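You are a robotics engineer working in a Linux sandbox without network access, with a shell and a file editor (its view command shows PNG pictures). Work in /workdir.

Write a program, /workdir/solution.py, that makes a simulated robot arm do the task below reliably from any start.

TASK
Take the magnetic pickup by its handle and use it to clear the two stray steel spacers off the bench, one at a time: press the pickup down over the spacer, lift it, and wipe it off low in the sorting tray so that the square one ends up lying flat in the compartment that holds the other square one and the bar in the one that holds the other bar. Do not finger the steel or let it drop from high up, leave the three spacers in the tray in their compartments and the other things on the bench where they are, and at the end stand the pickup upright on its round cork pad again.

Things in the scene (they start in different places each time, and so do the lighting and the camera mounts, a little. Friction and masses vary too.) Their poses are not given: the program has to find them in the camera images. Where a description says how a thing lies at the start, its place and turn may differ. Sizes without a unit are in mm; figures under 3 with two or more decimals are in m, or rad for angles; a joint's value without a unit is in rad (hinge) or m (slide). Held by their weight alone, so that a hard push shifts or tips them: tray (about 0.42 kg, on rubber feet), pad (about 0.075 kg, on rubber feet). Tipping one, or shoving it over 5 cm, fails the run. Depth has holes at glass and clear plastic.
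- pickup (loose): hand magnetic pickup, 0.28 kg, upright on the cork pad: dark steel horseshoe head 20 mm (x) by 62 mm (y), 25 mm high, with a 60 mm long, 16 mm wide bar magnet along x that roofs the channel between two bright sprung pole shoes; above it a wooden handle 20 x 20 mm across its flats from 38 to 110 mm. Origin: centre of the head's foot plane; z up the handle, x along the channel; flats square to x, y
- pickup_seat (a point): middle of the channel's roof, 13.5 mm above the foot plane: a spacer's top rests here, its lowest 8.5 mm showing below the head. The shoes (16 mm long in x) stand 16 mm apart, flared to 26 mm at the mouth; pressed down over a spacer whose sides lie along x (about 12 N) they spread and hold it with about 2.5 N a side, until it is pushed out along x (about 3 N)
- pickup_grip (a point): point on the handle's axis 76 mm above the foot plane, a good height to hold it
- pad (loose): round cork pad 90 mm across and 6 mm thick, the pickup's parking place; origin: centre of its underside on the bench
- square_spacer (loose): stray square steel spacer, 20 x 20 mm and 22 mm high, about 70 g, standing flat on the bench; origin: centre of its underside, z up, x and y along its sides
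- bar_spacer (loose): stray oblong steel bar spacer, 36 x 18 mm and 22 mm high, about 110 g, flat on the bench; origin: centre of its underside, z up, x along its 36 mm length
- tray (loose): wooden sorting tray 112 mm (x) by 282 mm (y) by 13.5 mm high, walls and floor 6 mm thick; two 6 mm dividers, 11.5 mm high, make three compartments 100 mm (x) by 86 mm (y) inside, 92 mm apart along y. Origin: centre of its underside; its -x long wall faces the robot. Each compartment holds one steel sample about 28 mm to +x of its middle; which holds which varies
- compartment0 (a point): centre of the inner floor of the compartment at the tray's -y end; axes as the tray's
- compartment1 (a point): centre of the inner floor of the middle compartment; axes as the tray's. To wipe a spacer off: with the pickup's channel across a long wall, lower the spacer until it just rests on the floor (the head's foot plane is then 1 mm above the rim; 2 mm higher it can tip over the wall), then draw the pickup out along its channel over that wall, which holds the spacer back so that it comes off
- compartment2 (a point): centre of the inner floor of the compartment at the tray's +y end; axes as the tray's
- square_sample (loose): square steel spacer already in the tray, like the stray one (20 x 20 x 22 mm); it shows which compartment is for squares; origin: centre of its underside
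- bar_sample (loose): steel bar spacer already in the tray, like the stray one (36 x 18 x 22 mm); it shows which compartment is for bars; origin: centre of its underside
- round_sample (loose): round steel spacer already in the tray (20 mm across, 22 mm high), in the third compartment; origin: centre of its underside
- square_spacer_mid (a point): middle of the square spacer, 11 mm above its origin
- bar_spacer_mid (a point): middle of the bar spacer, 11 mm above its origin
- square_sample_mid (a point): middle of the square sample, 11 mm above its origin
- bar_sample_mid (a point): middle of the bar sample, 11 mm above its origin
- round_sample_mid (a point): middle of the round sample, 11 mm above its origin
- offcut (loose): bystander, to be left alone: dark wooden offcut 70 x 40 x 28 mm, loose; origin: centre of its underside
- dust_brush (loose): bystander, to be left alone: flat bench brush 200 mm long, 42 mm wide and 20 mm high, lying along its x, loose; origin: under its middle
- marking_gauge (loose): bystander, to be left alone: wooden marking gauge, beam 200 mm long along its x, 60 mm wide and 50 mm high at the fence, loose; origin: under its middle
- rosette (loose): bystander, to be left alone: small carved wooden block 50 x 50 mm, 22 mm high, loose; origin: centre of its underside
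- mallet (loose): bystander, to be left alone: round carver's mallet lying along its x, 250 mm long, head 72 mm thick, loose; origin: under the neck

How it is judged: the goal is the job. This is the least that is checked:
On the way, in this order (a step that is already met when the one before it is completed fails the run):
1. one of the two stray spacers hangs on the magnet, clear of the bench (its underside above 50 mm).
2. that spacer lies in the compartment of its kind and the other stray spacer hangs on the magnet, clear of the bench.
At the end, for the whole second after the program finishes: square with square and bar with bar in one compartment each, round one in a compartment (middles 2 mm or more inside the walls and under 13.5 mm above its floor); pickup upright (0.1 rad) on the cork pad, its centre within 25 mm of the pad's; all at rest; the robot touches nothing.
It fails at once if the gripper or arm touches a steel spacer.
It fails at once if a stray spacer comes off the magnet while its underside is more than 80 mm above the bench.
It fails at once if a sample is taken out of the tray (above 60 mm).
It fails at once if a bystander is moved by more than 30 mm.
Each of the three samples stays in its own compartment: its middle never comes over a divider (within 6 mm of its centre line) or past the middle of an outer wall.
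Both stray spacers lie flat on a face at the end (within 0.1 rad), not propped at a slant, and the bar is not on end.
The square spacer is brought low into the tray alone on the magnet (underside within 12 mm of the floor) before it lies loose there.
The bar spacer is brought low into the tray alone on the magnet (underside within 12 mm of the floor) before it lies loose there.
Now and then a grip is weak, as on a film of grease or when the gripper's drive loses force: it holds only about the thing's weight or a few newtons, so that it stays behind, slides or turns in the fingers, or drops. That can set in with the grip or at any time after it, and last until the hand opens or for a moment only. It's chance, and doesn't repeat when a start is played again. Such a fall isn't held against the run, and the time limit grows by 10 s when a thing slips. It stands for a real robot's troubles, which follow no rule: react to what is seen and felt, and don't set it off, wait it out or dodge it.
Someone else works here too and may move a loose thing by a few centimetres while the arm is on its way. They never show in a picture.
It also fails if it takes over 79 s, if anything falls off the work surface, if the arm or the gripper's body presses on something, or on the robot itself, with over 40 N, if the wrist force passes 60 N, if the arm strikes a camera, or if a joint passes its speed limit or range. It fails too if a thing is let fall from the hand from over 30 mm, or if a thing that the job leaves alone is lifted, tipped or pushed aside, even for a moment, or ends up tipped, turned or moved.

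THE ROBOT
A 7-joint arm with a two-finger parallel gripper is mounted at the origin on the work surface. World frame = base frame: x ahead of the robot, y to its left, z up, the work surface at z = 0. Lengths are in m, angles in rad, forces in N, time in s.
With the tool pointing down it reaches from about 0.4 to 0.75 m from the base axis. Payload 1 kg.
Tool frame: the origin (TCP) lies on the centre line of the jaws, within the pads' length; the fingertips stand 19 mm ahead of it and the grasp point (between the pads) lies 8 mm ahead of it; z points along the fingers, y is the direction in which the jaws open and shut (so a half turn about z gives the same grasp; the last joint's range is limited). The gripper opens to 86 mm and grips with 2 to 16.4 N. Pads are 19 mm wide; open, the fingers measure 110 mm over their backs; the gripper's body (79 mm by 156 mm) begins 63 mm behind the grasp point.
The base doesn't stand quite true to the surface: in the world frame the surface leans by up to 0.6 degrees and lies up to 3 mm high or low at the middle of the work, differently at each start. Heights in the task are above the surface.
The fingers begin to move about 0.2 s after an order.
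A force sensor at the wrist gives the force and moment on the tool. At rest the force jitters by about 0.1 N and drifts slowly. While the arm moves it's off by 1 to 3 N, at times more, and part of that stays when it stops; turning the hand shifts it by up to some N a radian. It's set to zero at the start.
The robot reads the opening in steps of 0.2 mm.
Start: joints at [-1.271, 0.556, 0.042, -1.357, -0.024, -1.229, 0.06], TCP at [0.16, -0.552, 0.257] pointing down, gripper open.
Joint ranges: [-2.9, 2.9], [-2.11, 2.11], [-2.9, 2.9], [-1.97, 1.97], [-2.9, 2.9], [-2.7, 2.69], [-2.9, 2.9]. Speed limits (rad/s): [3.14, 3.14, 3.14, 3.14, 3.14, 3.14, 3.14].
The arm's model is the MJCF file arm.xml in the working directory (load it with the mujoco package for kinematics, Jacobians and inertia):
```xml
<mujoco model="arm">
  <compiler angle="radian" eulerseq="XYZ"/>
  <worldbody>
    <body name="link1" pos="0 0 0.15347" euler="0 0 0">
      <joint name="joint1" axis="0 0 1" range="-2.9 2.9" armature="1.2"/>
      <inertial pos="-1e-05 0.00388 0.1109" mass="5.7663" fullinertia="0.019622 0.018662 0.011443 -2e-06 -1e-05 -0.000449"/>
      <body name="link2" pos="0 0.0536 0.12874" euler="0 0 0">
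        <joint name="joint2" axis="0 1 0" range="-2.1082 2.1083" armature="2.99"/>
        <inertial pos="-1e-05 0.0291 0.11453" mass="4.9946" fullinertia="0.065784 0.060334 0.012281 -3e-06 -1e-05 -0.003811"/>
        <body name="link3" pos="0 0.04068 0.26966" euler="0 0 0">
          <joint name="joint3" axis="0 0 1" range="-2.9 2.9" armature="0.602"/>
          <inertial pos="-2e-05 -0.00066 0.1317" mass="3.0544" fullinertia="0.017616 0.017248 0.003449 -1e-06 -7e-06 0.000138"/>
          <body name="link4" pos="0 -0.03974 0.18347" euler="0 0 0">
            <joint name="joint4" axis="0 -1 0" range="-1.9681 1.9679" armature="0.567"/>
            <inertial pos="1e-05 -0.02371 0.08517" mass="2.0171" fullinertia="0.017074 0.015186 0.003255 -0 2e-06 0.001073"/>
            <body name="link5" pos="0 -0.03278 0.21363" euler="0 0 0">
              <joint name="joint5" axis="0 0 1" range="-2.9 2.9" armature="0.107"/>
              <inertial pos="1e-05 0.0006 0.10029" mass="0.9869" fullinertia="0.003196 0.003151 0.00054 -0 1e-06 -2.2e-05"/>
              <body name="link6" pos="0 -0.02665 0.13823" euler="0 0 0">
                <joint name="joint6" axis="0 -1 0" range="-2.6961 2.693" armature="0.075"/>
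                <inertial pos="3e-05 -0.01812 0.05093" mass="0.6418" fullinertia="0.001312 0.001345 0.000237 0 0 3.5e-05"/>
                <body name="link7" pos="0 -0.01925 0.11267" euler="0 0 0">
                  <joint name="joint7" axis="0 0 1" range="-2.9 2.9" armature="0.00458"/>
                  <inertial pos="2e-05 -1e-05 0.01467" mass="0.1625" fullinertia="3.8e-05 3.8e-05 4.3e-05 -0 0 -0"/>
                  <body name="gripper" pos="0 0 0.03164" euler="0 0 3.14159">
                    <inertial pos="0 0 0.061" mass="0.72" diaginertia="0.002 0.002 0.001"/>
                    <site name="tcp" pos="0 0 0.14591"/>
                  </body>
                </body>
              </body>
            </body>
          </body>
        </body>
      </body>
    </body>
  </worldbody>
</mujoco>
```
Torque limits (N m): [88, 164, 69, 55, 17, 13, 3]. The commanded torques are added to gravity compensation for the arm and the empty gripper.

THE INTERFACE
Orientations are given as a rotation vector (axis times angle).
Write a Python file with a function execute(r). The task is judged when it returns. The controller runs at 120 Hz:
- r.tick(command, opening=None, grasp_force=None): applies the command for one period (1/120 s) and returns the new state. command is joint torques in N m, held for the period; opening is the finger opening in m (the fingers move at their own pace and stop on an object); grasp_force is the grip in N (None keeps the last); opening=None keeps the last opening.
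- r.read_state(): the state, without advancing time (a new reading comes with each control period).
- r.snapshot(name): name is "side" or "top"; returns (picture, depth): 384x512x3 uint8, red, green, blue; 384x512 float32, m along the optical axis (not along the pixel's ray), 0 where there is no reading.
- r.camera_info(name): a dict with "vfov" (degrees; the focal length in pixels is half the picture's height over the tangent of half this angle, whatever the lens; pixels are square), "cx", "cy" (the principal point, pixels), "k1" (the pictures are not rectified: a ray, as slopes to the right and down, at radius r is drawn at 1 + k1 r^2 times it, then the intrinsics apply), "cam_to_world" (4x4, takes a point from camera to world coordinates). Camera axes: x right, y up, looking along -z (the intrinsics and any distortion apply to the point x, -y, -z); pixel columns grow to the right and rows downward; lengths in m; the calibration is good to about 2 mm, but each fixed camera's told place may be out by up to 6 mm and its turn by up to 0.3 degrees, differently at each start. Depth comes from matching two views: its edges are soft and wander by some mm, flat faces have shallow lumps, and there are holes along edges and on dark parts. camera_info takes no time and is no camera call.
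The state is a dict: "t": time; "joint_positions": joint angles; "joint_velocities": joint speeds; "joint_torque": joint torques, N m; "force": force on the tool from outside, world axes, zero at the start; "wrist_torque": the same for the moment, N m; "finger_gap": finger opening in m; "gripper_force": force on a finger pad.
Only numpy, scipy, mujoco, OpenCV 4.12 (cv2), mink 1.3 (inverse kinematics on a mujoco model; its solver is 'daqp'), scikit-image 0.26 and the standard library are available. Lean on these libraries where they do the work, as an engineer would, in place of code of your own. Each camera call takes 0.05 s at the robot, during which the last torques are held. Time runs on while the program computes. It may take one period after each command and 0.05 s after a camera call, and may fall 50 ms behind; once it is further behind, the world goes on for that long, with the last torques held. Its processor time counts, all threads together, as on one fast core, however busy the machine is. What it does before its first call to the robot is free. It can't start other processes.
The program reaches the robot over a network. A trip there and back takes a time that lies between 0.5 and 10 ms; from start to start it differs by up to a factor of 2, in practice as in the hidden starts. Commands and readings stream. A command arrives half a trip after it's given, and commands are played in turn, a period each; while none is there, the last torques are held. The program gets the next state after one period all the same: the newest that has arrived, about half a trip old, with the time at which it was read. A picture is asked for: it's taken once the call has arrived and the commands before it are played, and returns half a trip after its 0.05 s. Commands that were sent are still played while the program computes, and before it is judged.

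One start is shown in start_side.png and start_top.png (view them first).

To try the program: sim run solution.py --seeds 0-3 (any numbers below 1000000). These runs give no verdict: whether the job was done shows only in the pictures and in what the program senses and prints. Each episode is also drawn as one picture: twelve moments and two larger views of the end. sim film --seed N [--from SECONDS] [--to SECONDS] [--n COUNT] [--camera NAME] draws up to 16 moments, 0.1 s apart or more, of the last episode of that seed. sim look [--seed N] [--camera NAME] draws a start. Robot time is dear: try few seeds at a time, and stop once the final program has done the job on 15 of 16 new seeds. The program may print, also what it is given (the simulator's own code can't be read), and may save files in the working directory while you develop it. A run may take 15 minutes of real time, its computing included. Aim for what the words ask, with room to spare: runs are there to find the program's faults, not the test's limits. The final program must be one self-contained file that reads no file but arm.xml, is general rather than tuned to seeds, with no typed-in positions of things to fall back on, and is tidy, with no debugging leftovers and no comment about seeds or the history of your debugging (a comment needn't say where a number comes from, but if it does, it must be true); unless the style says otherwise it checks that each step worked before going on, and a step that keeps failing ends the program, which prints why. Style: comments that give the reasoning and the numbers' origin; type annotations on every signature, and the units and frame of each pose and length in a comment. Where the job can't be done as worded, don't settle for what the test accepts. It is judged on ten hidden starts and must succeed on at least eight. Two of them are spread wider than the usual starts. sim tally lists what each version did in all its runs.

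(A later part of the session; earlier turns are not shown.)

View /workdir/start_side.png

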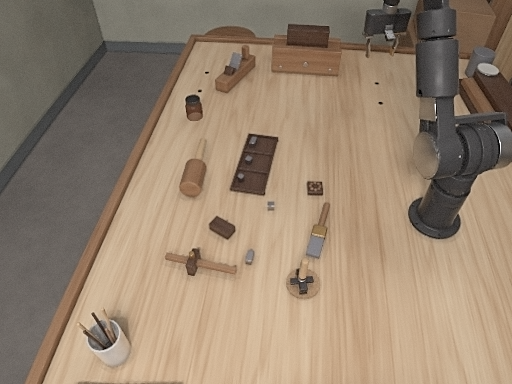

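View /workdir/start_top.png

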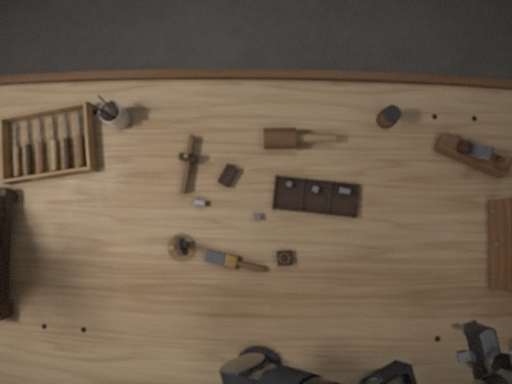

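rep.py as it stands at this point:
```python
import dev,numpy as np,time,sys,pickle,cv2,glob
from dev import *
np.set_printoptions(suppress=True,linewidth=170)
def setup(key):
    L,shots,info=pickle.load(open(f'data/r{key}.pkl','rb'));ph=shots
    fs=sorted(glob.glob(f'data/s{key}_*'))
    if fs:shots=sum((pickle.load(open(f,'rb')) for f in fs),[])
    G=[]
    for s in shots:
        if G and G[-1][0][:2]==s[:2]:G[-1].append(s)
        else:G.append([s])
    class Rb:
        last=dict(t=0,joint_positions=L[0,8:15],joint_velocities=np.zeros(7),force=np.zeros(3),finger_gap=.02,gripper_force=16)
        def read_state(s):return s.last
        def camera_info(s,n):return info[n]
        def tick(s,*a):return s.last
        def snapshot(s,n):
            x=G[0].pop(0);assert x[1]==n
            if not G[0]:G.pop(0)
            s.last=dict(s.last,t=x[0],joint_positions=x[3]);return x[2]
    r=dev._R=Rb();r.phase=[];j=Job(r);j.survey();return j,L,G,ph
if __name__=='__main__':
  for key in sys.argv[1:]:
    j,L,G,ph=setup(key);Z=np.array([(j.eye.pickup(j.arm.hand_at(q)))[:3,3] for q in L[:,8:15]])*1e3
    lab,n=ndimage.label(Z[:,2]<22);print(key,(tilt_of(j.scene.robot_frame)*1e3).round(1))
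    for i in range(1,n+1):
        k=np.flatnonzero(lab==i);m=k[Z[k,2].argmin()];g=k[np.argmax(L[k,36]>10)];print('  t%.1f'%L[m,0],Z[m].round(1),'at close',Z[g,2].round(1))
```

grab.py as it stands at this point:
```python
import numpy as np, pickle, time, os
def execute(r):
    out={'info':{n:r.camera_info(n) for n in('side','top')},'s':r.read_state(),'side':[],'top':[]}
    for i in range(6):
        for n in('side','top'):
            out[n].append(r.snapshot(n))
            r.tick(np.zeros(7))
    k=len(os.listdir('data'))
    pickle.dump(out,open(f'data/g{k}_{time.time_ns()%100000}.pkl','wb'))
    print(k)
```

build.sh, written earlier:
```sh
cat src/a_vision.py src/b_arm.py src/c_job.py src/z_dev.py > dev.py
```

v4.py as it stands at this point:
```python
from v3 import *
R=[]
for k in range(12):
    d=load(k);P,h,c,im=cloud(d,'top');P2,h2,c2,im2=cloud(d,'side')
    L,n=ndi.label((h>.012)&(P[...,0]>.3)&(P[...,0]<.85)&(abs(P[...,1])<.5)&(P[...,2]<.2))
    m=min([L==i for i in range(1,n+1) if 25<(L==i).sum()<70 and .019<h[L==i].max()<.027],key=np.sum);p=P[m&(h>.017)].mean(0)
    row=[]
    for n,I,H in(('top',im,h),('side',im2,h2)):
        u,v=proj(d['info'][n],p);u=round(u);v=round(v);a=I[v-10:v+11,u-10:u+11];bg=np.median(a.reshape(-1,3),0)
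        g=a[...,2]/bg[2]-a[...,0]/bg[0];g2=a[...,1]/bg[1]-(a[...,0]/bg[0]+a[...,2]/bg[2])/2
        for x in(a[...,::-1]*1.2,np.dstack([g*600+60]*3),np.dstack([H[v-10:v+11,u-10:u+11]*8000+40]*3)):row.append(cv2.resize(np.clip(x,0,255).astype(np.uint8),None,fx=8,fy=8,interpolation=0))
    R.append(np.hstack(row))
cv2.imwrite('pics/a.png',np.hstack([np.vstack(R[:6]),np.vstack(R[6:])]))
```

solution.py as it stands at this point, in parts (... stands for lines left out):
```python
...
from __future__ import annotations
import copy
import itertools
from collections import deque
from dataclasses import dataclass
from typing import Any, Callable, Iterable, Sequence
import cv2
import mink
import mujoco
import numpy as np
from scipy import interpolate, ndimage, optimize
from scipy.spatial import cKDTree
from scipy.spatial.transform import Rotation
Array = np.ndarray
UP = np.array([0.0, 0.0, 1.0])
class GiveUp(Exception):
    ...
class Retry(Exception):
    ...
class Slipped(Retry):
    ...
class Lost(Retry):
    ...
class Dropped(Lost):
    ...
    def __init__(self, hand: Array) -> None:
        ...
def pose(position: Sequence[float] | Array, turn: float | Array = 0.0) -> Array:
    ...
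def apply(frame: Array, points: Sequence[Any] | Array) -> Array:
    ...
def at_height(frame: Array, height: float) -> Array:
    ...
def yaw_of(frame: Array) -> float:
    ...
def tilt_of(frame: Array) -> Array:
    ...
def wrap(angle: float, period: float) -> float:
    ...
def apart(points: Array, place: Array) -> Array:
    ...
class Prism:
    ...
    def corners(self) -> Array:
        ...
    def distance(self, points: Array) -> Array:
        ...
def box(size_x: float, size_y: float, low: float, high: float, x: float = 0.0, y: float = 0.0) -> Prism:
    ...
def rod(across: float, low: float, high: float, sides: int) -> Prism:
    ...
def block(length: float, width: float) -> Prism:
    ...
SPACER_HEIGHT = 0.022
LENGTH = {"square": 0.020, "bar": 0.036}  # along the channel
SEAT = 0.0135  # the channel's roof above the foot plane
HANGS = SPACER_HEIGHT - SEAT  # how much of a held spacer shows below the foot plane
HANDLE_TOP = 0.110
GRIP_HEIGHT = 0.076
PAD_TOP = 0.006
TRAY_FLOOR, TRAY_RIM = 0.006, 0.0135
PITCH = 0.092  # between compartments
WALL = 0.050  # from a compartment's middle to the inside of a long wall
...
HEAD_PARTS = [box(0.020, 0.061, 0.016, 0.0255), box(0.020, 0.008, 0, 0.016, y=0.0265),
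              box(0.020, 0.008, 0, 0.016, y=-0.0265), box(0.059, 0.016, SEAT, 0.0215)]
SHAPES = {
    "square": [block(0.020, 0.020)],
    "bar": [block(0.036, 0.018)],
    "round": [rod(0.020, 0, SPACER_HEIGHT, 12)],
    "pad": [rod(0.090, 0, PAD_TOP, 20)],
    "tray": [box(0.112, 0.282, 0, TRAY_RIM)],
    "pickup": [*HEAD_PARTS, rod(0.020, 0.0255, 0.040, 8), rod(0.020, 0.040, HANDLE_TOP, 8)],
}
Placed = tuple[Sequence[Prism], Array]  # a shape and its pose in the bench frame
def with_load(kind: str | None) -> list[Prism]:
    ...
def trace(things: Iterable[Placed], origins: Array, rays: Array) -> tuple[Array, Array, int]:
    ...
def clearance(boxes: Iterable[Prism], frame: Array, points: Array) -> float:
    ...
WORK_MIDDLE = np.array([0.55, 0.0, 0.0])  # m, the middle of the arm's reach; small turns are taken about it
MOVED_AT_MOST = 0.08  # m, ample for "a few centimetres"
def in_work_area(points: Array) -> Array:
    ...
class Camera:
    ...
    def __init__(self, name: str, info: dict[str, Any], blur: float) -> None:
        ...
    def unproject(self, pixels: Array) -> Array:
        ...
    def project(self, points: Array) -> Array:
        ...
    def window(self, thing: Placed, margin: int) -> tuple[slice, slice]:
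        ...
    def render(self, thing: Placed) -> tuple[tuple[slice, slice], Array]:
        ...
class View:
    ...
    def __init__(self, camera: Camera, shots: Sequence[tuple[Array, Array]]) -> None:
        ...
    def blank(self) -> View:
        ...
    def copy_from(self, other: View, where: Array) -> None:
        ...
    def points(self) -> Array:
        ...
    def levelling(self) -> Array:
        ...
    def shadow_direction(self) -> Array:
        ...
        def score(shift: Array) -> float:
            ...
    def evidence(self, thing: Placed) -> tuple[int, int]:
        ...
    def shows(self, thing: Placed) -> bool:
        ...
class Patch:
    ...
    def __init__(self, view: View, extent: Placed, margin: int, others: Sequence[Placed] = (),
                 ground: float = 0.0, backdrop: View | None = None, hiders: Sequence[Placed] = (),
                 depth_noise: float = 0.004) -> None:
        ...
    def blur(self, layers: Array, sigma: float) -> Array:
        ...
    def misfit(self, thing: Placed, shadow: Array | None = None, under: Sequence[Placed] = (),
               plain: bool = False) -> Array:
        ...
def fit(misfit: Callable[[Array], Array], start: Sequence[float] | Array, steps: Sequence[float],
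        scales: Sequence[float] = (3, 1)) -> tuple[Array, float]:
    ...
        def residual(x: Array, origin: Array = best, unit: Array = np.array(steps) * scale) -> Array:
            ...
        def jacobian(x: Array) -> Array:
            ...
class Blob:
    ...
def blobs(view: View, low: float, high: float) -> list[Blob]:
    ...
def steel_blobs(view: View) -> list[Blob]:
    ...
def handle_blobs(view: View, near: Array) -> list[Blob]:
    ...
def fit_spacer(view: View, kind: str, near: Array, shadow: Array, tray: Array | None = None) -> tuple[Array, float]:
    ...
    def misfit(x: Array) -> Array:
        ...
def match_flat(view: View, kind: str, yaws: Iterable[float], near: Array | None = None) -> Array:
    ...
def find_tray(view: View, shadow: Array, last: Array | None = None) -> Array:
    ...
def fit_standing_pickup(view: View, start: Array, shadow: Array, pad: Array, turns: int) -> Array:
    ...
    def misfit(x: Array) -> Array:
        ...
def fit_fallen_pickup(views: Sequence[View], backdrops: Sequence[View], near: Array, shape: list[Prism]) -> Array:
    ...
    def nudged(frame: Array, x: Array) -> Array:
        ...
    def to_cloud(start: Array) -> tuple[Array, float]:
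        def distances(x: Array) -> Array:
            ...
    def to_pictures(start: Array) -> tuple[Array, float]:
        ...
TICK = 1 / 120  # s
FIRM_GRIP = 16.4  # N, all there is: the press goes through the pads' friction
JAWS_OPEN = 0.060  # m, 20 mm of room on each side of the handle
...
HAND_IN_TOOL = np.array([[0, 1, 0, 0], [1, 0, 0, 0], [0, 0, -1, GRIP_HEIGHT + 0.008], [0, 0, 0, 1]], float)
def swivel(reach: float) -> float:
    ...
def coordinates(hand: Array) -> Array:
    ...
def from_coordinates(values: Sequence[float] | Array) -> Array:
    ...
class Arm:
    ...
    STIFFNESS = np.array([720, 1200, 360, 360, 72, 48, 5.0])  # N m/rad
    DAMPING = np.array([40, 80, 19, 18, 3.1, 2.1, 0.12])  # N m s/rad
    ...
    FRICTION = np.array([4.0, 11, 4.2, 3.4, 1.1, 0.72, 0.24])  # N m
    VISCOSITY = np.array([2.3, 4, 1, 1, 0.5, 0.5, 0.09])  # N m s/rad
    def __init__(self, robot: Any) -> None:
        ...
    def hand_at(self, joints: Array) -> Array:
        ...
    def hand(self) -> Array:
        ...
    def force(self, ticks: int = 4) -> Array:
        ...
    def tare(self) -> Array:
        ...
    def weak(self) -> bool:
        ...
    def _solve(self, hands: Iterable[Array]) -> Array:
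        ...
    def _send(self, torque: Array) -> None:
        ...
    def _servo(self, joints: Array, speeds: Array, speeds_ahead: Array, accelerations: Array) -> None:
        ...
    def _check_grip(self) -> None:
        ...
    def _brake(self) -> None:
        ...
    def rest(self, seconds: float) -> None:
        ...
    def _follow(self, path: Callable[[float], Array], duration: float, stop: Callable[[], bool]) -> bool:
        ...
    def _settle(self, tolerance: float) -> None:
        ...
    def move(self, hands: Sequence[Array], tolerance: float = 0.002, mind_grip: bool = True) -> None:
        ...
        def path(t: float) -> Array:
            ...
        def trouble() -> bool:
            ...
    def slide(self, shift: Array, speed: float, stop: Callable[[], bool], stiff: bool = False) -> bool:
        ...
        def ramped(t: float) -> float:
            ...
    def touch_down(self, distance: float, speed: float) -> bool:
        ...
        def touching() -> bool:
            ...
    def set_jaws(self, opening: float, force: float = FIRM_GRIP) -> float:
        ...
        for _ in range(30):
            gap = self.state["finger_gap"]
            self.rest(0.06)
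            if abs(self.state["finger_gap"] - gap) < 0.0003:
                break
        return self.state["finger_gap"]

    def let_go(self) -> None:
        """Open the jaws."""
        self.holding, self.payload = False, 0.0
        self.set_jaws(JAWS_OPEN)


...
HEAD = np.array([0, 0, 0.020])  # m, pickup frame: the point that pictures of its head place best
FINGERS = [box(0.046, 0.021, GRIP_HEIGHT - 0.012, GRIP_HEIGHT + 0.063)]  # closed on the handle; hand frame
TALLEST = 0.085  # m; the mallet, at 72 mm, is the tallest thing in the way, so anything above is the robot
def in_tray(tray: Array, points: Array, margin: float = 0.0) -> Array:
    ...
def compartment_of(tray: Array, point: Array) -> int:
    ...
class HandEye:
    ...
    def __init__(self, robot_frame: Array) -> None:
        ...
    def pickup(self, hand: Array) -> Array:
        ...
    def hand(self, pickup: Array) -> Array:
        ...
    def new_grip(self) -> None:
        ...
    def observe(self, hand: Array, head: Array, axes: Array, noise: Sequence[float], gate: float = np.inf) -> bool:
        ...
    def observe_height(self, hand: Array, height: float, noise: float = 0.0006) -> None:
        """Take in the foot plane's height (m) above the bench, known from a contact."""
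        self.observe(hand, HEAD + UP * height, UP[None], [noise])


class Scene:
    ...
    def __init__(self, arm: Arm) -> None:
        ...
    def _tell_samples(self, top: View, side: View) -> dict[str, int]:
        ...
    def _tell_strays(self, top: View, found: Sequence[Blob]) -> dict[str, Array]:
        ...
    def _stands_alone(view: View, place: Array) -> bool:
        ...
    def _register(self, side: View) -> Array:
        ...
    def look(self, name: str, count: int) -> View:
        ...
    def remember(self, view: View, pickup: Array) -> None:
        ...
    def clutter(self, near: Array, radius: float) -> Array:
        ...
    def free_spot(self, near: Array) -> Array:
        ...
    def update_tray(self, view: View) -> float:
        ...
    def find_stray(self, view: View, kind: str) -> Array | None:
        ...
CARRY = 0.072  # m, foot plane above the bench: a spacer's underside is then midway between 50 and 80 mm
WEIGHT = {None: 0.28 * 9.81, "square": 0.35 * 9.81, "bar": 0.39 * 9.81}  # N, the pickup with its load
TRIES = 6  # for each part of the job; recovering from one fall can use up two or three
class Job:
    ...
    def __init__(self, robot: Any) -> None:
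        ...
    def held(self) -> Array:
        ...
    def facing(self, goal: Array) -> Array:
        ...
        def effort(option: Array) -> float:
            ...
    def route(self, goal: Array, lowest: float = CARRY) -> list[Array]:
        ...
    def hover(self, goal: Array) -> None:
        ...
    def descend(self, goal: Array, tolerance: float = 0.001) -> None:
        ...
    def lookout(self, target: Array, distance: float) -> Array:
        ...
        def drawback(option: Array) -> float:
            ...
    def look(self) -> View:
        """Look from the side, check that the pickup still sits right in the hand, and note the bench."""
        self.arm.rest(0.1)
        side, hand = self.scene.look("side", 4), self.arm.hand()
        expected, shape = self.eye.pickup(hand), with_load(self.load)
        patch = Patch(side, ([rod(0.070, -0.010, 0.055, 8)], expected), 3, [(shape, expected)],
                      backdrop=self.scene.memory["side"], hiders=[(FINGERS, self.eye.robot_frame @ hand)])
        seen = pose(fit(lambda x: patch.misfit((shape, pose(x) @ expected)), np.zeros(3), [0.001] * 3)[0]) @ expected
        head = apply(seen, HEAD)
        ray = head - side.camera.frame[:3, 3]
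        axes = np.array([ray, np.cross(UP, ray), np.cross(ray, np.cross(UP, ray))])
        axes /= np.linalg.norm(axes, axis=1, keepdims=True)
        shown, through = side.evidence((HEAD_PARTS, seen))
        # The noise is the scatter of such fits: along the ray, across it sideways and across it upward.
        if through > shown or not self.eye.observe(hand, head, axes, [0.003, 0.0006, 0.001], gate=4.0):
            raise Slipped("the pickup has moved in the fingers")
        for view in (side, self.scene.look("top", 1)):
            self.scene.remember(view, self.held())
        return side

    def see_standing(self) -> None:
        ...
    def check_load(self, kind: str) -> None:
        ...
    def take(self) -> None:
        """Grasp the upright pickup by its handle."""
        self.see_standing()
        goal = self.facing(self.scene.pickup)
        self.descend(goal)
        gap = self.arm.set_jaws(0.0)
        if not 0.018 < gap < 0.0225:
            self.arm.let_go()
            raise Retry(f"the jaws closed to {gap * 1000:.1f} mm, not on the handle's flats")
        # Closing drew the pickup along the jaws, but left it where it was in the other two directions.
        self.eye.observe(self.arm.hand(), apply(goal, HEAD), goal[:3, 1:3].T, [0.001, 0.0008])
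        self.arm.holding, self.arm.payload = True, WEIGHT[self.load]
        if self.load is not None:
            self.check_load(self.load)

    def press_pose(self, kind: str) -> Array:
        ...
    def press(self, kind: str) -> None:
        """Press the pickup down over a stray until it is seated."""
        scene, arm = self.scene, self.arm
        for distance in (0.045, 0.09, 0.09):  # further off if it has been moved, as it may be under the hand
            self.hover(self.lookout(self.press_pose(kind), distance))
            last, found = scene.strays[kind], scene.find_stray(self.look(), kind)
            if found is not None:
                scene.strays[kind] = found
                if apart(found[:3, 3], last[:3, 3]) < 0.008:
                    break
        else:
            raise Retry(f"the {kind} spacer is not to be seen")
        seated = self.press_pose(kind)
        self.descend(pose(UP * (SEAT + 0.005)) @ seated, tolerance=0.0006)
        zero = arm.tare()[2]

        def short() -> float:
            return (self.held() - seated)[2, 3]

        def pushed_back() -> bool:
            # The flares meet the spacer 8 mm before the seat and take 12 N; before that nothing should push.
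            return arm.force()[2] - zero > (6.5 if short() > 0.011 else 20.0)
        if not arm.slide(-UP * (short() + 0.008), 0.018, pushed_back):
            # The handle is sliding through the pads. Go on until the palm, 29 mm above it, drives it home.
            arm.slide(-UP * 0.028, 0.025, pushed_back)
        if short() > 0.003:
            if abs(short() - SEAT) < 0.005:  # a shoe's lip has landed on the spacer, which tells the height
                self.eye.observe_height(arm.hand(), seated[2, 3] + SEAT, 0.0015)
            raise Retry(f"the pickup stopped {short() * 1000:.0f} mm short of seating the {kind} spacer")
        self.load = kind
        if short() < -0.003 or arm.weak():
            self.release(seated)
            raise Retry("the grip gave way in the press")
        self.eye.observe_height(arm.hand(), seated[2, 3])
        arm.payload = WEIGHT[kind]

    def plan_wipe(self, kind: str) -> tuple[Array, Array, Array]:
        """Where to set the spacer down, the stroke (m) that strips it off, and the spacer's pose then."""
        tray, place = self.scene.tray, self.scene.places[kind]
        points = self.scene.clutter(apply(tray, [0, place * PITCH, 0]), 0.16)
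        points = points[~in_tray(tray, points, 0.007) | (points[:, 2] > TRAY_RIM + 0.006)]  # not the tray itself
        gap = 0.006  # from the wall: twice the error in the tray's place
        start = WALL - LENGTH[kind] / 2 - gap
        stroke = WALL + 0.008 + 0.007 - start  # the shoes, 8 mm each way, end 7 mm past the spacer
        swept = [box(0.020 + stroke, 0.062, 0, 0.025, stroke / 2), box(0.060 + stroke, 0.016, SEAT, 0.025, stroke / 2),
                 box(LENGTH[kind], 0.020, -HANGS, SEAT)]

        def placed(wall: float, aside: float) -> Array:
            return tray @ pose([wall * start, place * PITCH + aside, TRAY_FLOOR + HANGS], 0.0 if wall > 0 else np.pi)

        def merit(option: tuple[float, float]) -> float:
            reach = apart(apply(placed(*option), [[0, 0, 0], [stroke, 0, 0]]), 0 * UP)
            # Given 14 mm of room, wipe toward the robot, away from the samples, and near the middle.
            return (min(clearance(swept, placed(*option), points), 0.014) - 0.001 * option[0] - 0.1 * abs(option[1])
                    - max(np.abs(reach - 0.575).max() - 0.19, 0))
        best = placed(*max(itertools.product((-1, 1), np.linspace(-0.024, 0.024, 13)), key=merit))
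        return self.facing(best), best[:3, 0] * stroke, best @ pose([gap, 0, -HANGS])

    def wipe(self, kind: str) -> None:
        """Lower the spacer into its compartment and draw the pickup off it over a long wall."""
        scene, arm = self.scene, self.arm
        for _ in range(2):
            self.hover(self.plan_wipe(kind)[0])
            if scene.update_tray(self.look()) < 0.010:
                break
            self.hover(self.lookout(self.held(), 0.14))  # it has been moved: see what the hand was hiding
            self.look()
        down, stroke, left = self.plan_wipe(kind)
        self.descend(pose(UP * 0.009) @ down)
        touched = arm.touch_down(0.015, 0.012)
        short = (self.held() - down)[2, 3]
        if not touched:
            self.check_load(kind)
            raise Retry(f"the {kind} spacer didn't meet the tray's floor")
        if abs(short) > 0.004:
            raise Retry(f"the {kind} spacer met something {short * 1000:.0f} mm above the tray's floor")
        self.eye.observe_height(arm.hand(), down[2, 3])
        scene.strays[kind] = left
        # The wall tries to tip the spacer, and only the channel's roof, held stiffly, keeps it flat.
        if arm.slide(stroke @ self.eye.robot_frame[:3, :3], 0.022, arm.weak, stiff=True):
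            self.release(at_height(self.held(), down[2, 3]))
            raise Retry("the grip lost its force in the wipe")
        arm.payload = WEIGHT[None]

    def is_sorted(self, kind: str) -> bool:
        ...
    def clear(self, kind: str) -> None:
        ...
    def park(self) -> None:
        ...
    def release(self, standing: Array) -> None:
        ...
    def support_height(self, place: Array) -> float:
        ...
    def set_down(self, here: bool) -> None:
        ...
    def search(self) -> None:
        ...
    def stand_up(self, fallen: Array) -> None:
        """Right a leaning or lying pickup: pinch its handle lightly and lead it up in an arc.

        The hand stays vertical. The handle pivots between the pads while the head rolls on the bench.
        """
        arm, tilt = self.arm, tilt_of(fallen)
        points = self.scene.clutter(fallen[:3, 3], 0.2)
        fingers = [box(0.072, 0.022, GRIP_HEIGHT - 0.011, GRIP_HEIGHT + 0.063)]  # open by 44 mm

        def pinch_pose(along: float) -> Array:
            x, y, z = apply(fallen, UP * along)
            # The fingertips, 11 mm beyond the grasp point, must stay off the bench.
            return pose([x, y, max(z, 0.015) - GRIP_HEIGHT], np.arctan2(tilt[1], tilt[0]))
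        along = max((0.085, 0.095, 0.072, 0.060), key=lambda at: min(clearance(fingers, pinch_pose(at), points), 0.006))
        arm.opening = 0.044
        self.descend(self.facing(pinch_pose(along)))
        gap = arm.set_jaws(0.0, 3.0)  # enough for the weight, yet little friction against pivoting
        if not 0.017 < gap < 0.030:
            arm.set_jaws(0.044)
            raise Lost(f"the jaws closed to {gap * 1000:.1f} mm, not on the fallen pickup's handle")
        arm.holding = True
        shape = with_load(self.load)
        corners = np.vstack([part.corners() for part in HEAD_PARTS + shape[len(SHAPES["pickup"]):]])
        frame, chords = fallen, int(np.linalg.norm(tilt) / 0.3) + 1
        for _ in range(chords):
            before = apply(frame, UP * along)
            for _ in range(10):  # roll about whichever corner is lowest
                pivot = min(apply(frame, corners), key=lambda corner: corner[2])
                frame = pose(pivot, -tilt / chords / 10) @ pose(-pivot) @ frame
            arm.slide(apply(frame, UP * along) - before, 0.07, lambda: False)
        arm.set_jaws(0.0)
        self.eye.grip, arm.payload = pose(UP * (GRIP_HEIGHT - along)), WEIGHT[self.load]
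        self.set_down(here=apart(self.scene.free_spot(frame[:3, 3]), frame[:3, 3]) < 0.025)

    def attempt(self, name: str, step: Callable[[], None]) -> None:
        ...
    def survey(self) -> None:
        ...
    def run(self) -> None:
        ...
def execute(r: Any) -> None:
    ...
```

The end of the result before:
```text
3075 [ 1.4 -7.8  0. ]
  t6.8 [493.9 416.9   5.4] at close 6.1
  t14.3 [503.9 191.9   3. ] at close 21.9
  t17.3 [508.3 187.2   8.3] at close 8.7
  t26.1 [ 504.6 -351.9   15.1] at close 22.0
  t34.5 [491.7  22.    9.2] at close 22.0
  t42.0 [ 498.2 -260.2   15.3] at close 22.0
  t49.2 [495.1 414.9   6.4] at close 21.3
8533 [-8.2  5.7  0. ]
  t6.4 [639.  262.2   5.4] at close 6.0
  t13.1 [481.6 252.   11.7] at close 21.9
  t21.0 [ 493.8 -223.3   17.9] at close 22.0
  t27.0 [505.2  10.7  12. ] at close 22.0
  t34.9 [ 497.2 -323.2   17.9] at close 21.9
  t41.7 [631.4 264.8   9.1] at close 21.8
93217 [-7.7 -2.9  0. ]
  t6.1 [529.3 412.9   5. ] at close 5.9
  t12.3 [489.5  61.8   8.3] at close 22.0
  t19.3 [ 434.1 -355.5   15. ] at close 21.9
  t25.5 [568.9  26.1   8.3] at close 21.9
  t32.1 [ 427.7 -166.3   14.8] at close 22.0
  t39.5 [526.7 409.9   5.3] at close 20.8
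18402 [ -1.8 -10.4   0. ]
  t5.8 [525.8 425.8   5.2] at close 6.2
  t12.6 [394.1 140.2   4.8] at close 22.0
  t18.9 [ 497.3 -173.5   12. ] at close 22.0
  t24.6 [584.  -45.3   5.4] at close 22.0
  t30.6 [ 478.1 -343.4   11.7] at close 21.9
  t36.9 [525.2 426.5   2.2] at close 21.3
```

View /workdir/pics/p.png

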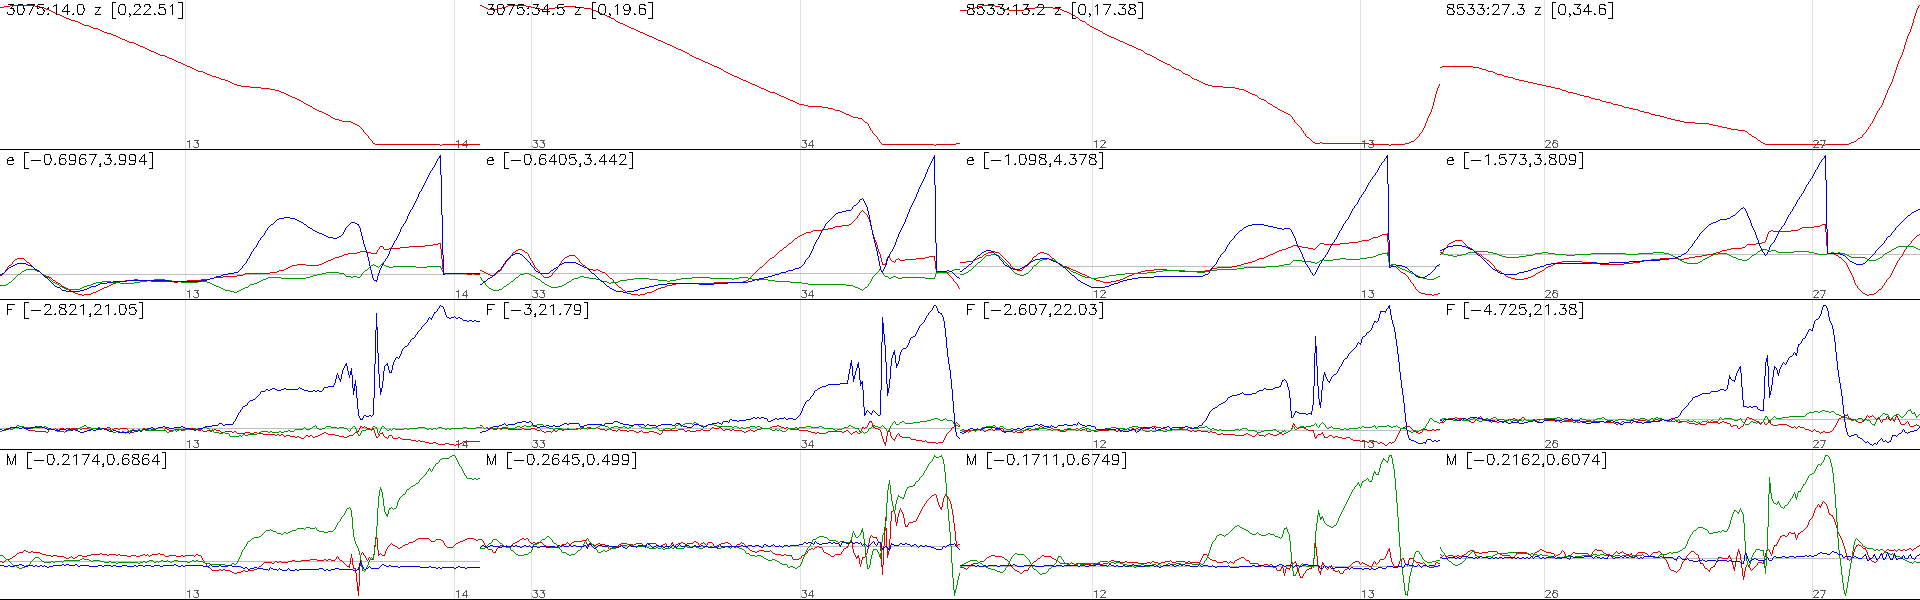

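```bash
cd /workdir; python - <<'E'
s=open('solution.py').read()
def rep(a,b):
    global s
    assert s.count(a)==1,(s.count(a),a);s=s.replace(a,b)
rep('''    def let_go(self)''','''    def pinch(self, force: float) -> float:
        """Close the jaws slowly on the 20 mm handle with a force (N), and return their gap (m)."""
        self.grip_force = force
        for self.opening in np.arange(min(self.opening, 0.044), 0.018, -0.04 * TICK):  # 40 mm/s
            self.rest(TICK)
        return self.set_jaws(0.0, force)

    def let_go(self)''')
rep('''        gap = self.arm.set_jaws(0.0)
        if not 0.018''','''        # The hand may be some mm off, and then the first finger to arrive rocks the pickup up on its edge.
        # So a first pinch only centres it, and it is let settle before it is gripped.
        self.arm.pinch(8.0)
        self.arm.set_jaws(0.024)
        gap = self.arm.pinch(FIRM_GRIP)
        if not 0.018''')
rep("gap = arm.set_jaws(0.0, 3.0)","gap = arm.pinch(3.0)")
a=s.index("        expected, shape = self.eye.pickup(hand)");b=s.index("        head = apply(seen, HEAD)")
s=s[:a]+'''        wiped = self.load is not None and in_tray(self.scene.tray, self.scene.strays[self.load][:3, 3])
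        seen, shape = self.eye.pickup(hand), with_load(None if wiped else self.load)
        for _ in range(3):  # again if the head was far off the patch's middle
            patch = Patch(side, ([rod(0.070, -0.010, 0.055, 8)], seen), 3, [(shape, seen)],
                          backdrop=self.scene.memory["side"], hiders=[(FINGERS, seen @ np.linalg.inv(self.eye.grip))])
            shift = fit(lambda x: patch.misfit((shape, pose(x) @ seen)), np.zeros(3), [0.001] * 3, (5, 2, 1))[0]
            seen = pose(shift) @ seen
            if np.linalg.norm(shift) < 0.005:
                break
'''+s[b:]
rep('''        # The noise is the scatter of such fits: along the ray, across it sideways and across it upward.
        if through > shown or not self.eye.observe(hand, head, axes, [0.003, 0.0006, 0.001], gate=4.0):''',
'''        # Bias and noise are those measured for such fits. Soft depth edges blend in the bench behind, so
        # the head reads too far; across the ray, sideways and upward, it is placed much better.
        head -= 0.002 * axes[0]
        if through > shown or not self.eye.observe(hand, head, axes, [0.0035, 0.0007, 0.001], gate=4.2):''')
rep('''        """Take in the foot plane's height (m) above the bench, known from a contact."""
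''','''        """Take in the foot plane's height (m) above the bench, known from a contact."""
        # The bench's height is predicted to about 1 mm; any more is the handle having shifted in the pads.
        self.covariance[8, 8] += max(abs(height - self.pickup(hand)[2, 3]) - 0.001, 0) ** 2
''')
a=s.index("        if not arm.slide(-UP * (short() + 0.008)");b=s.index("    def plan_wipe")
s=s[:a]+'''        firm = arm.slide(-UP * (short() + 0.010), 0.018, pushed_back)
        self.load = kind  # until the next look tells
        if not firm:
            # The handle is sliding through the pads. Go on until the palm, 29 mm above it, drives it home.
            arm.slide(-UP * 0.026, 0.025, pushed_back)
        if short() > 0.006:
            if abs(short() - SEAT) < 0.005:  # a shoe's lip has landed on the spacer, which tells the height
                self.eye.observe_height(arm.hand(), seated[2, 3] + SEAT, 0.0015)
        elif short() < -0.006 or arm.weak():
            self.release(seated)
            raise Retry("the grip gave way in the press")
        else:
            self.eye.observe_height(arm.hand(), seated[2, 3])
            arm.payload = WEIGHT[kind]

'''+s[b:]
rep('''        if abs(short) > 0.004:
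            raise Retry(f"the {kind} spacer met something {short * 1000:.0f} mm above the tray's floor")
''','''        if abs(short) > 0.0045:  # the rim would be 7.5 mm early
            self.check_load(kind)
            raise Slipped(f"the {kind} spacer met something {short * 1000:.0f} mm above the tray's floor")
''')
rep('''                scene.strays[kind] = found
                if apart(found[:3, 3], last[:3, 3]) < 0.008:
                    break
''','''                moved = apart(found[:3, 3], last[:3, 3])
                # The yaw is good to 5 degrees or so, and the hand's shadow changes its error: average two looks.
                turn = wrap(yaw_of(last) - yaw_of(found), np.pi / 2)
                scene.strays[kind] = found @ pose(0 * UP, turn / 2 if moved < 0.002 else 0.0)
                if moved < 0.008:
                    break
''')
open('solution.py','w').write(s)
E
cat > src/z_fault.py <<'E'

class Fault:
    """kind: drop | weak | grease; fires `delay` s after the nth start of `phase`."""
    def __init__(s,kind,phase,n,delay): s.__dict__.update(kind=kind,phase=phase,n=n,delay=delay,t0=None,over=False)
    def __call__(s,R,o,g):
        t=R.last['t'];h=[p for p in R.phase if p[0]==s.phase]
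        if s.t0 is None and len(h)>=s.n and t>h[s.n-1][1]+s.delay: s.t0=t;log('FAULT',s.kind,P(_J.held()))
        if s.t0 is None or s.over: return o,g
        if s.kind=='drop':
            s.over=t>s.t0+.3;return 0.0225,g
        if o>.021: s.over=True;return o,g
        return o,2.0
_tick=Rec.tick
def _t(s,*a):
    st=_tick(s,*a)
    if FAULT.t0 and not FAULT.over and FAULT.kind=='grease': st=dict(st,gripper_force=16.4)
    return st
Rec.tick=_t
E
cat > f.sh <<'E'
# seed kind phase n delay
f=f_$1.py; cat solution.py src/z_dev.py src/z_fault.py > $f; echo "FAULT=Fault('$2','$3',$4,$5)" >> $f; echo "## $*"; sim run $f --seeds $1; rm $f
E
sh f.sh 20 drop press 1 1.0; sh f.sh 21 drop wipe 1 0.5; sh f.sh 22 grease press 1 0.1;  sh f.sh 23 grease wipe 1 2.5
```

```text
## 20 drop press 1 1.0
seed 20: ran (58.48 s, 4.61 s of it while the program computed)
  peaks (forces smoothed over 0.04 s; joint_speed as a share of its limit): {'wrist_N': 17.27, 'joint_speed': 0.64}; upsets: ['square_spacer was moved 26 mm at 3.8 s']
  printed:
    4.9   standing (347.4 319.0 6.0 y-19 t0) d 0.4 pad 1.3
    9.2 FAULT drop (404.6 315.9 72.3 y166 t0)
    9.7 s, clearing the square spacer: the grip lost its force
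    9.8 s, clearing the square spacer: the pickup left the fingers
    12.6   searched (504.9 300.3 0.0 y175 t0)
    14.8   standing (504.9 299.0 0.0 y175 t0) d 1.3 pad 159.4
    20.2   find square (1, 37) (640.6 222.0 0.0 y10 t0) d 25.7 -3
    21.8   find square (40, 0) (640.6 221.7 0.0 y10 t0) d 0.2 -0
    26.9   find square (0, 41) None 
    30.7   tray moved 4.2 (502.8 -381.0 0.0 y-2 t0)
    34.4   wiped square rise 1.6 M 1.31 [-0.04  -0.092]
    35.9   find square (16, 1) (460.2 -471.5 6.0 y178 t0) d 0.0 0
    35.9    obs y161[0.2,-0.2] y175[0.1,0.0] y-167[-1.9,0.3,1.6] y-170[0.5,1.5,-0.2] [2.1] y-170[-0.6,0.3,0.8] y177[-0.4,2.1,3.4] [-0.5] y178[1.9,1.5,-0.1] grip [-0.1 -0.6  2.8]
    38.2   find bar (55, 1) (426.2 -42.6 0.0 y-51 t0) d 0.1 -0
    42.3   find bar (0, 56) None 
    48.0   wiped bar rise 0.0 M 0.71 [-0.032  0.092]
    49.5   tray moved 4.1 (501.0 -378.6 0.0 y-1 t0)
    49.5   find bar (44, 0) (470.8 -286.0 6.0 y179 t0) d 0.0 0
    49.5    obs y138[0.7,2.8,-0.1] [0.2] y138[0.5,-0.0,-0.0] y178[-2.4,0.2,-0.4] [-0.1] y178[-1.4,-0.3,1.1] grip [ 0.  -3.5  3. ]
    57.1   standing (345.4 320.0 6.0 y178 t0) d 1.5 pad 1.5
    Done: both spacers are in their compartments and the pickup stands on its pad.
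    57.2    obs y178[-0.3,-0.3,0.1] grip [0. 0. 0.]
    57.2 key 66030
seed 20 drawn, picture: /workdir/pics/film_26_20.png
1 run
## 21 drop wipe 1 0.5
seed 21: stopped at 6.20 s: the program stopped with an error, or used up its computing time (6.2 s, 3.55 s of it while the program computed)
  peaks (forces smoothed over 0.04 s; joint_speed as a share of its limit): {'wrist_N': 0.48, 'joint_speed': 0.01}
  printed:
    Traceback (most recent call last):
      File "/workdir/f_21.py", line 1495, in execute
        flush();log('key',_R.key)
        ~~~~~^^
      File "/workdir/f_21.py", line 1478, in flush
        def flush(): log('   obs',*OBS,'grip',(_J.eye.grip[:3,3]*1e3).round(1));OBS.clear()
                                               ^^^^^^
    AttributeError: 'Job' object has no attribute 'eye'
    0.5 s, the survey: the tray doesn't show one sample in each compartment
    1.5 s, the survey: the tray doesn't show one sample in each compartment
    2.5 s, the survey: the tray doesn't show one sample in each compartment
    3.6 s, the survey: the tray doesn't show one sample in each compartment
    4.6 s, the survey: the tray doesn't show one sample in each compartment
    5.6 s, the survey: the tray doesn't show one sample in each compartment
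    Stopped: the survey failed 6 times, the last because the tray doesn't show one sample in each compartment.
seed 21 drawn, picture: /workdir/pics/film_27_21.png
1 run
## 22 grease press 1 0.1
seed 22: ran (51.41 s, 4.58 s of it while the program computed)
  peaks (forces smoothed over 0.04 s; joint_speed as a share of its limit): {'wrist_N': 16.66, 'joint_speed': 0.48}
  printed:
    5.3   standing (497.3 313.8 6.0 y146 t0) d 0.4 pad 5.2
    8.7 FAULT grease (496.6 313.9 7.6 y-34 t0)
    9.1 s, clearing the bar spacer: the pickup left the fingers
    11.9   searched (495.3 313.4 6.0 y-34 t0)
    14.0   standing (495.3 313.7 6.0 y-32 t0) d 0.3 pad 7.2
    19.5   find bar (62, 0) (515.2 113.1 0.0 y134 t0) d 0.2 -1
    23.8   find bar (0, 61) None 
    29.9   wiped bar rise 0.2 M 0.73 [-0.032  0.   ]
    31.3   find bar (43, 4) (540.6 -219.0 6.0 y179 t0) d 0.0 0
    31.3    obs y-34[-0.0,-0.1] y-32[-0.0,-0.1] y-35[-0.8,-0.3,-0.6] [0.2] y-35[-0.2,-0.6,-0.2] y-1[-0.2,0.0,0.2] [-1.3] y-1[0.7,0.1,-0.6] grip [-0.1 -0.2 -0.7]
    32.9   find square (25, 1) (442.9 -65.8 0.0 y-7 t0) d 0.7 3
    37.0   find square (0, 25) None 
    42.0   wiped square rise 1.2 M 1.26 [-0.04   0.076]
    43.5   find square (25, 0) (533.6 -142.9 6.0 y179 t0) d 0.0 0
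    43.5    obs y-10[-0.9,0.1,-0.6] [1.0] y-9[-0.5,-0.2,-0.6] y-1[0.6,0.3,-0.9] [-0.1] y-1[-0.0,0.2,-0.1] grip [ 0.  -0.  -0.6]
    50.0   standing (502.2 312.2 6.0 y-1 t0) d 1.3 pad 1.3
    Done: both spacers are in their compartments and the pickup stands on its pad.
    50.1    obs y-1[-2.8,-0.2,2.0] grip [0. 0. 0.]
    50.1 key 10194
seed 22 drawn, picture: /workdir/pics/film_28_22.png
1 run
## 23 grease wipe 1 2.5
seed 23: ran (70.42 s, 6.41 s of it while the program computed)
  peaks (forces smoothed over 0.04 s; joint_speed as a share of its limit): {'wrist_N': 16.9, 'joint_speed': 0.54}; upsets: ['square_spacer was moved 27 mm at 4.0 s']
  printed:
    5.3   standing (522.4 358.5 6.0 y169 t0) d 0.4 pad 3.6
    10.6   find square (0, 35) (565.9 189.7 0.0 y5 t0) d 27.2 5
    11.9   find square (36, 0) (565.9 189.7 0.0 y4 t0) d 0.1 -0
    16.6   find square (0, 36) None 
    18.5   tray moved 7.9 (510.0 -241.3 0.0 y4 t0)
    19.1 FAULT grease (470.9 -167.4 44.3 y-176 t0)
    21.6 s, clearing the square spacer: the pickup left the fingers
    24.4   searched (471.5 -168.9 14.5 y7 t0)
    26.5 s, clearing the square spacer: the pickup isn't standing where it should
    28.6   searched (471.1 -169.3 14.5 y6 t0)
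    30.5 s, clearing the square spacer: the pickup isn't standing where it should
    32.6   searched (471.8 -169.2 14.5 y9 t0)
    34.6   standing (471.6 -171.5 14.5 y8 t0) d 2.3 pad 535.4
    40.2   find square (0, 36) None 
    45.8   wiped square rise 1.3 M 1.48 [-0.04   0.072]
    47.3   find square (24, 1) (465.0 -171.8 6.0 y-176 t0) d 0.0 0
    47.3    obs y169[-0.1,-0.1] y179[-1.4,0.9,-0.1] y-175[-0.3,-0.2,-1.3] [1.0] y-175[-0.5,-0.9,-0.5] y-177[-0.6,1.4,0.5] y-172[-0.1,-0.3] y-172[-2.2,0.1,0.0] y-176[-0.4,1.4,0.5] [-0.4] y-176[-0.1,-0.2,1.1] grip [-0.2 -0.3 -0. ]
    49.1   find bar (53, 3) (454.9 35.6 0.0 y49 t0) d 0.2 1
    53.5   find bar (0, 56) None 
    59.9   wiped bar rise 0.4 M 0.88 [-0.032 -0.092]
    61.3   find bar (39, 0) (483.9 -335.2 6.0 y-176 t0) d 0.0 0
    61.3    obs y-139[2.7,-1.5,0.3] [0.7] y-139[-0.3,-1.6,0.9] y-176[-2.0,-0.4,0.3] [-0.9] y-176[-1.0,0.1,1.0] grip [-0.2 -3.   0.3]
    69.0   standing (519.6 362.1 6.0 y-176 t0) d 1.1 pad 1.1
    Done: both spacers are in their compartments and the pickup stands on its pad.
    69.1    obs y-176[-1.6,0.1,0.3] grip [0. 0. 0.]
    69.1 key 99705
seed 23 drawn, picture: /workdir/pics/film_29_23.png
1 run
```

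```bash
cd /workdir; sed -i "s/,'grip',(_J.eye.grip\[:3,3\]\*1e3).round(1))/,hasattr(_J,'eye') and (_J.eye.grip[:3,3]*1e3).round(1))/" src/z_dev.py; sh build.sh; cat > t5.py <<'E'
from rep import *
j,L,G,ph=setup('99705');ims=[]
for g in G:
    if g[0][1]=='side' and 25<g[0][0]<35:
        v=View(j.scene.cameras['side'],[x[2] for x in g]);print(g[0][0],blobs(v,.09,.135))
        h=v.points()[...,2];ims.append(np.vstack([g[0][2][0][70:220,180:330,::-1],cv2.applyColorMap((h[70:220,180:330]*1400).clip(0,255).astype(np.uint8),cv2.COLORMAP_TURBO)]))
cv2.imwrite('pics/a.png',cv2.resize(np.hstack(ims),None,fx=2.6,fy=2.6,interpolation=0))
E
python t5.py; sim run grab.py --seeds 21
```

View /workdir/pics/a.png

View /workdir/pics/film_27_21.png

```text
26.3 [Blob(middle=array([ 0.47140798, -0.17245524,  0.11062593]), length=0.04973917081952095, top=0.12378847126809991, warmth=1.6150014400482178)]
28.4 [Blob(middle=array([ 0.47050872, -0.17232972,  0.11014014]), length=0.0507042333483696, top=0.12235147768955601, warmth=1.6836326122283936)]
30.3 [Blob(middle=array([ 0.4695028 , -0.16924601,  0.11203963]), length=0.046664297580718994, top=0.1232741752812525, warmth=1.767577052116394)]
32.4 [Blob(middle=array([ 0.47112985, -0.1718315 ,  0.1100979 ]), length=0.03701339662075043, top=0.12345752266588733, warmth=1.6806609630584717)]
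34.4083 [Blob(middle=array([ 0.47070954, -0.17058388,  0.11131456]), length=0.041006900370121, top=0.12448891786812406, warmth=1.679680585861206)]
seed 21: ran (2.03 s)
  peaks (forces smoothed over 0.04 s; joint_speed as a share of its limit): {'wrist_N': 0.85, 'joint_speed': 0.02}
  printed:
    41
seed 21 drawn, picture: /workdir/pics/film_30_21.png
1 run
```

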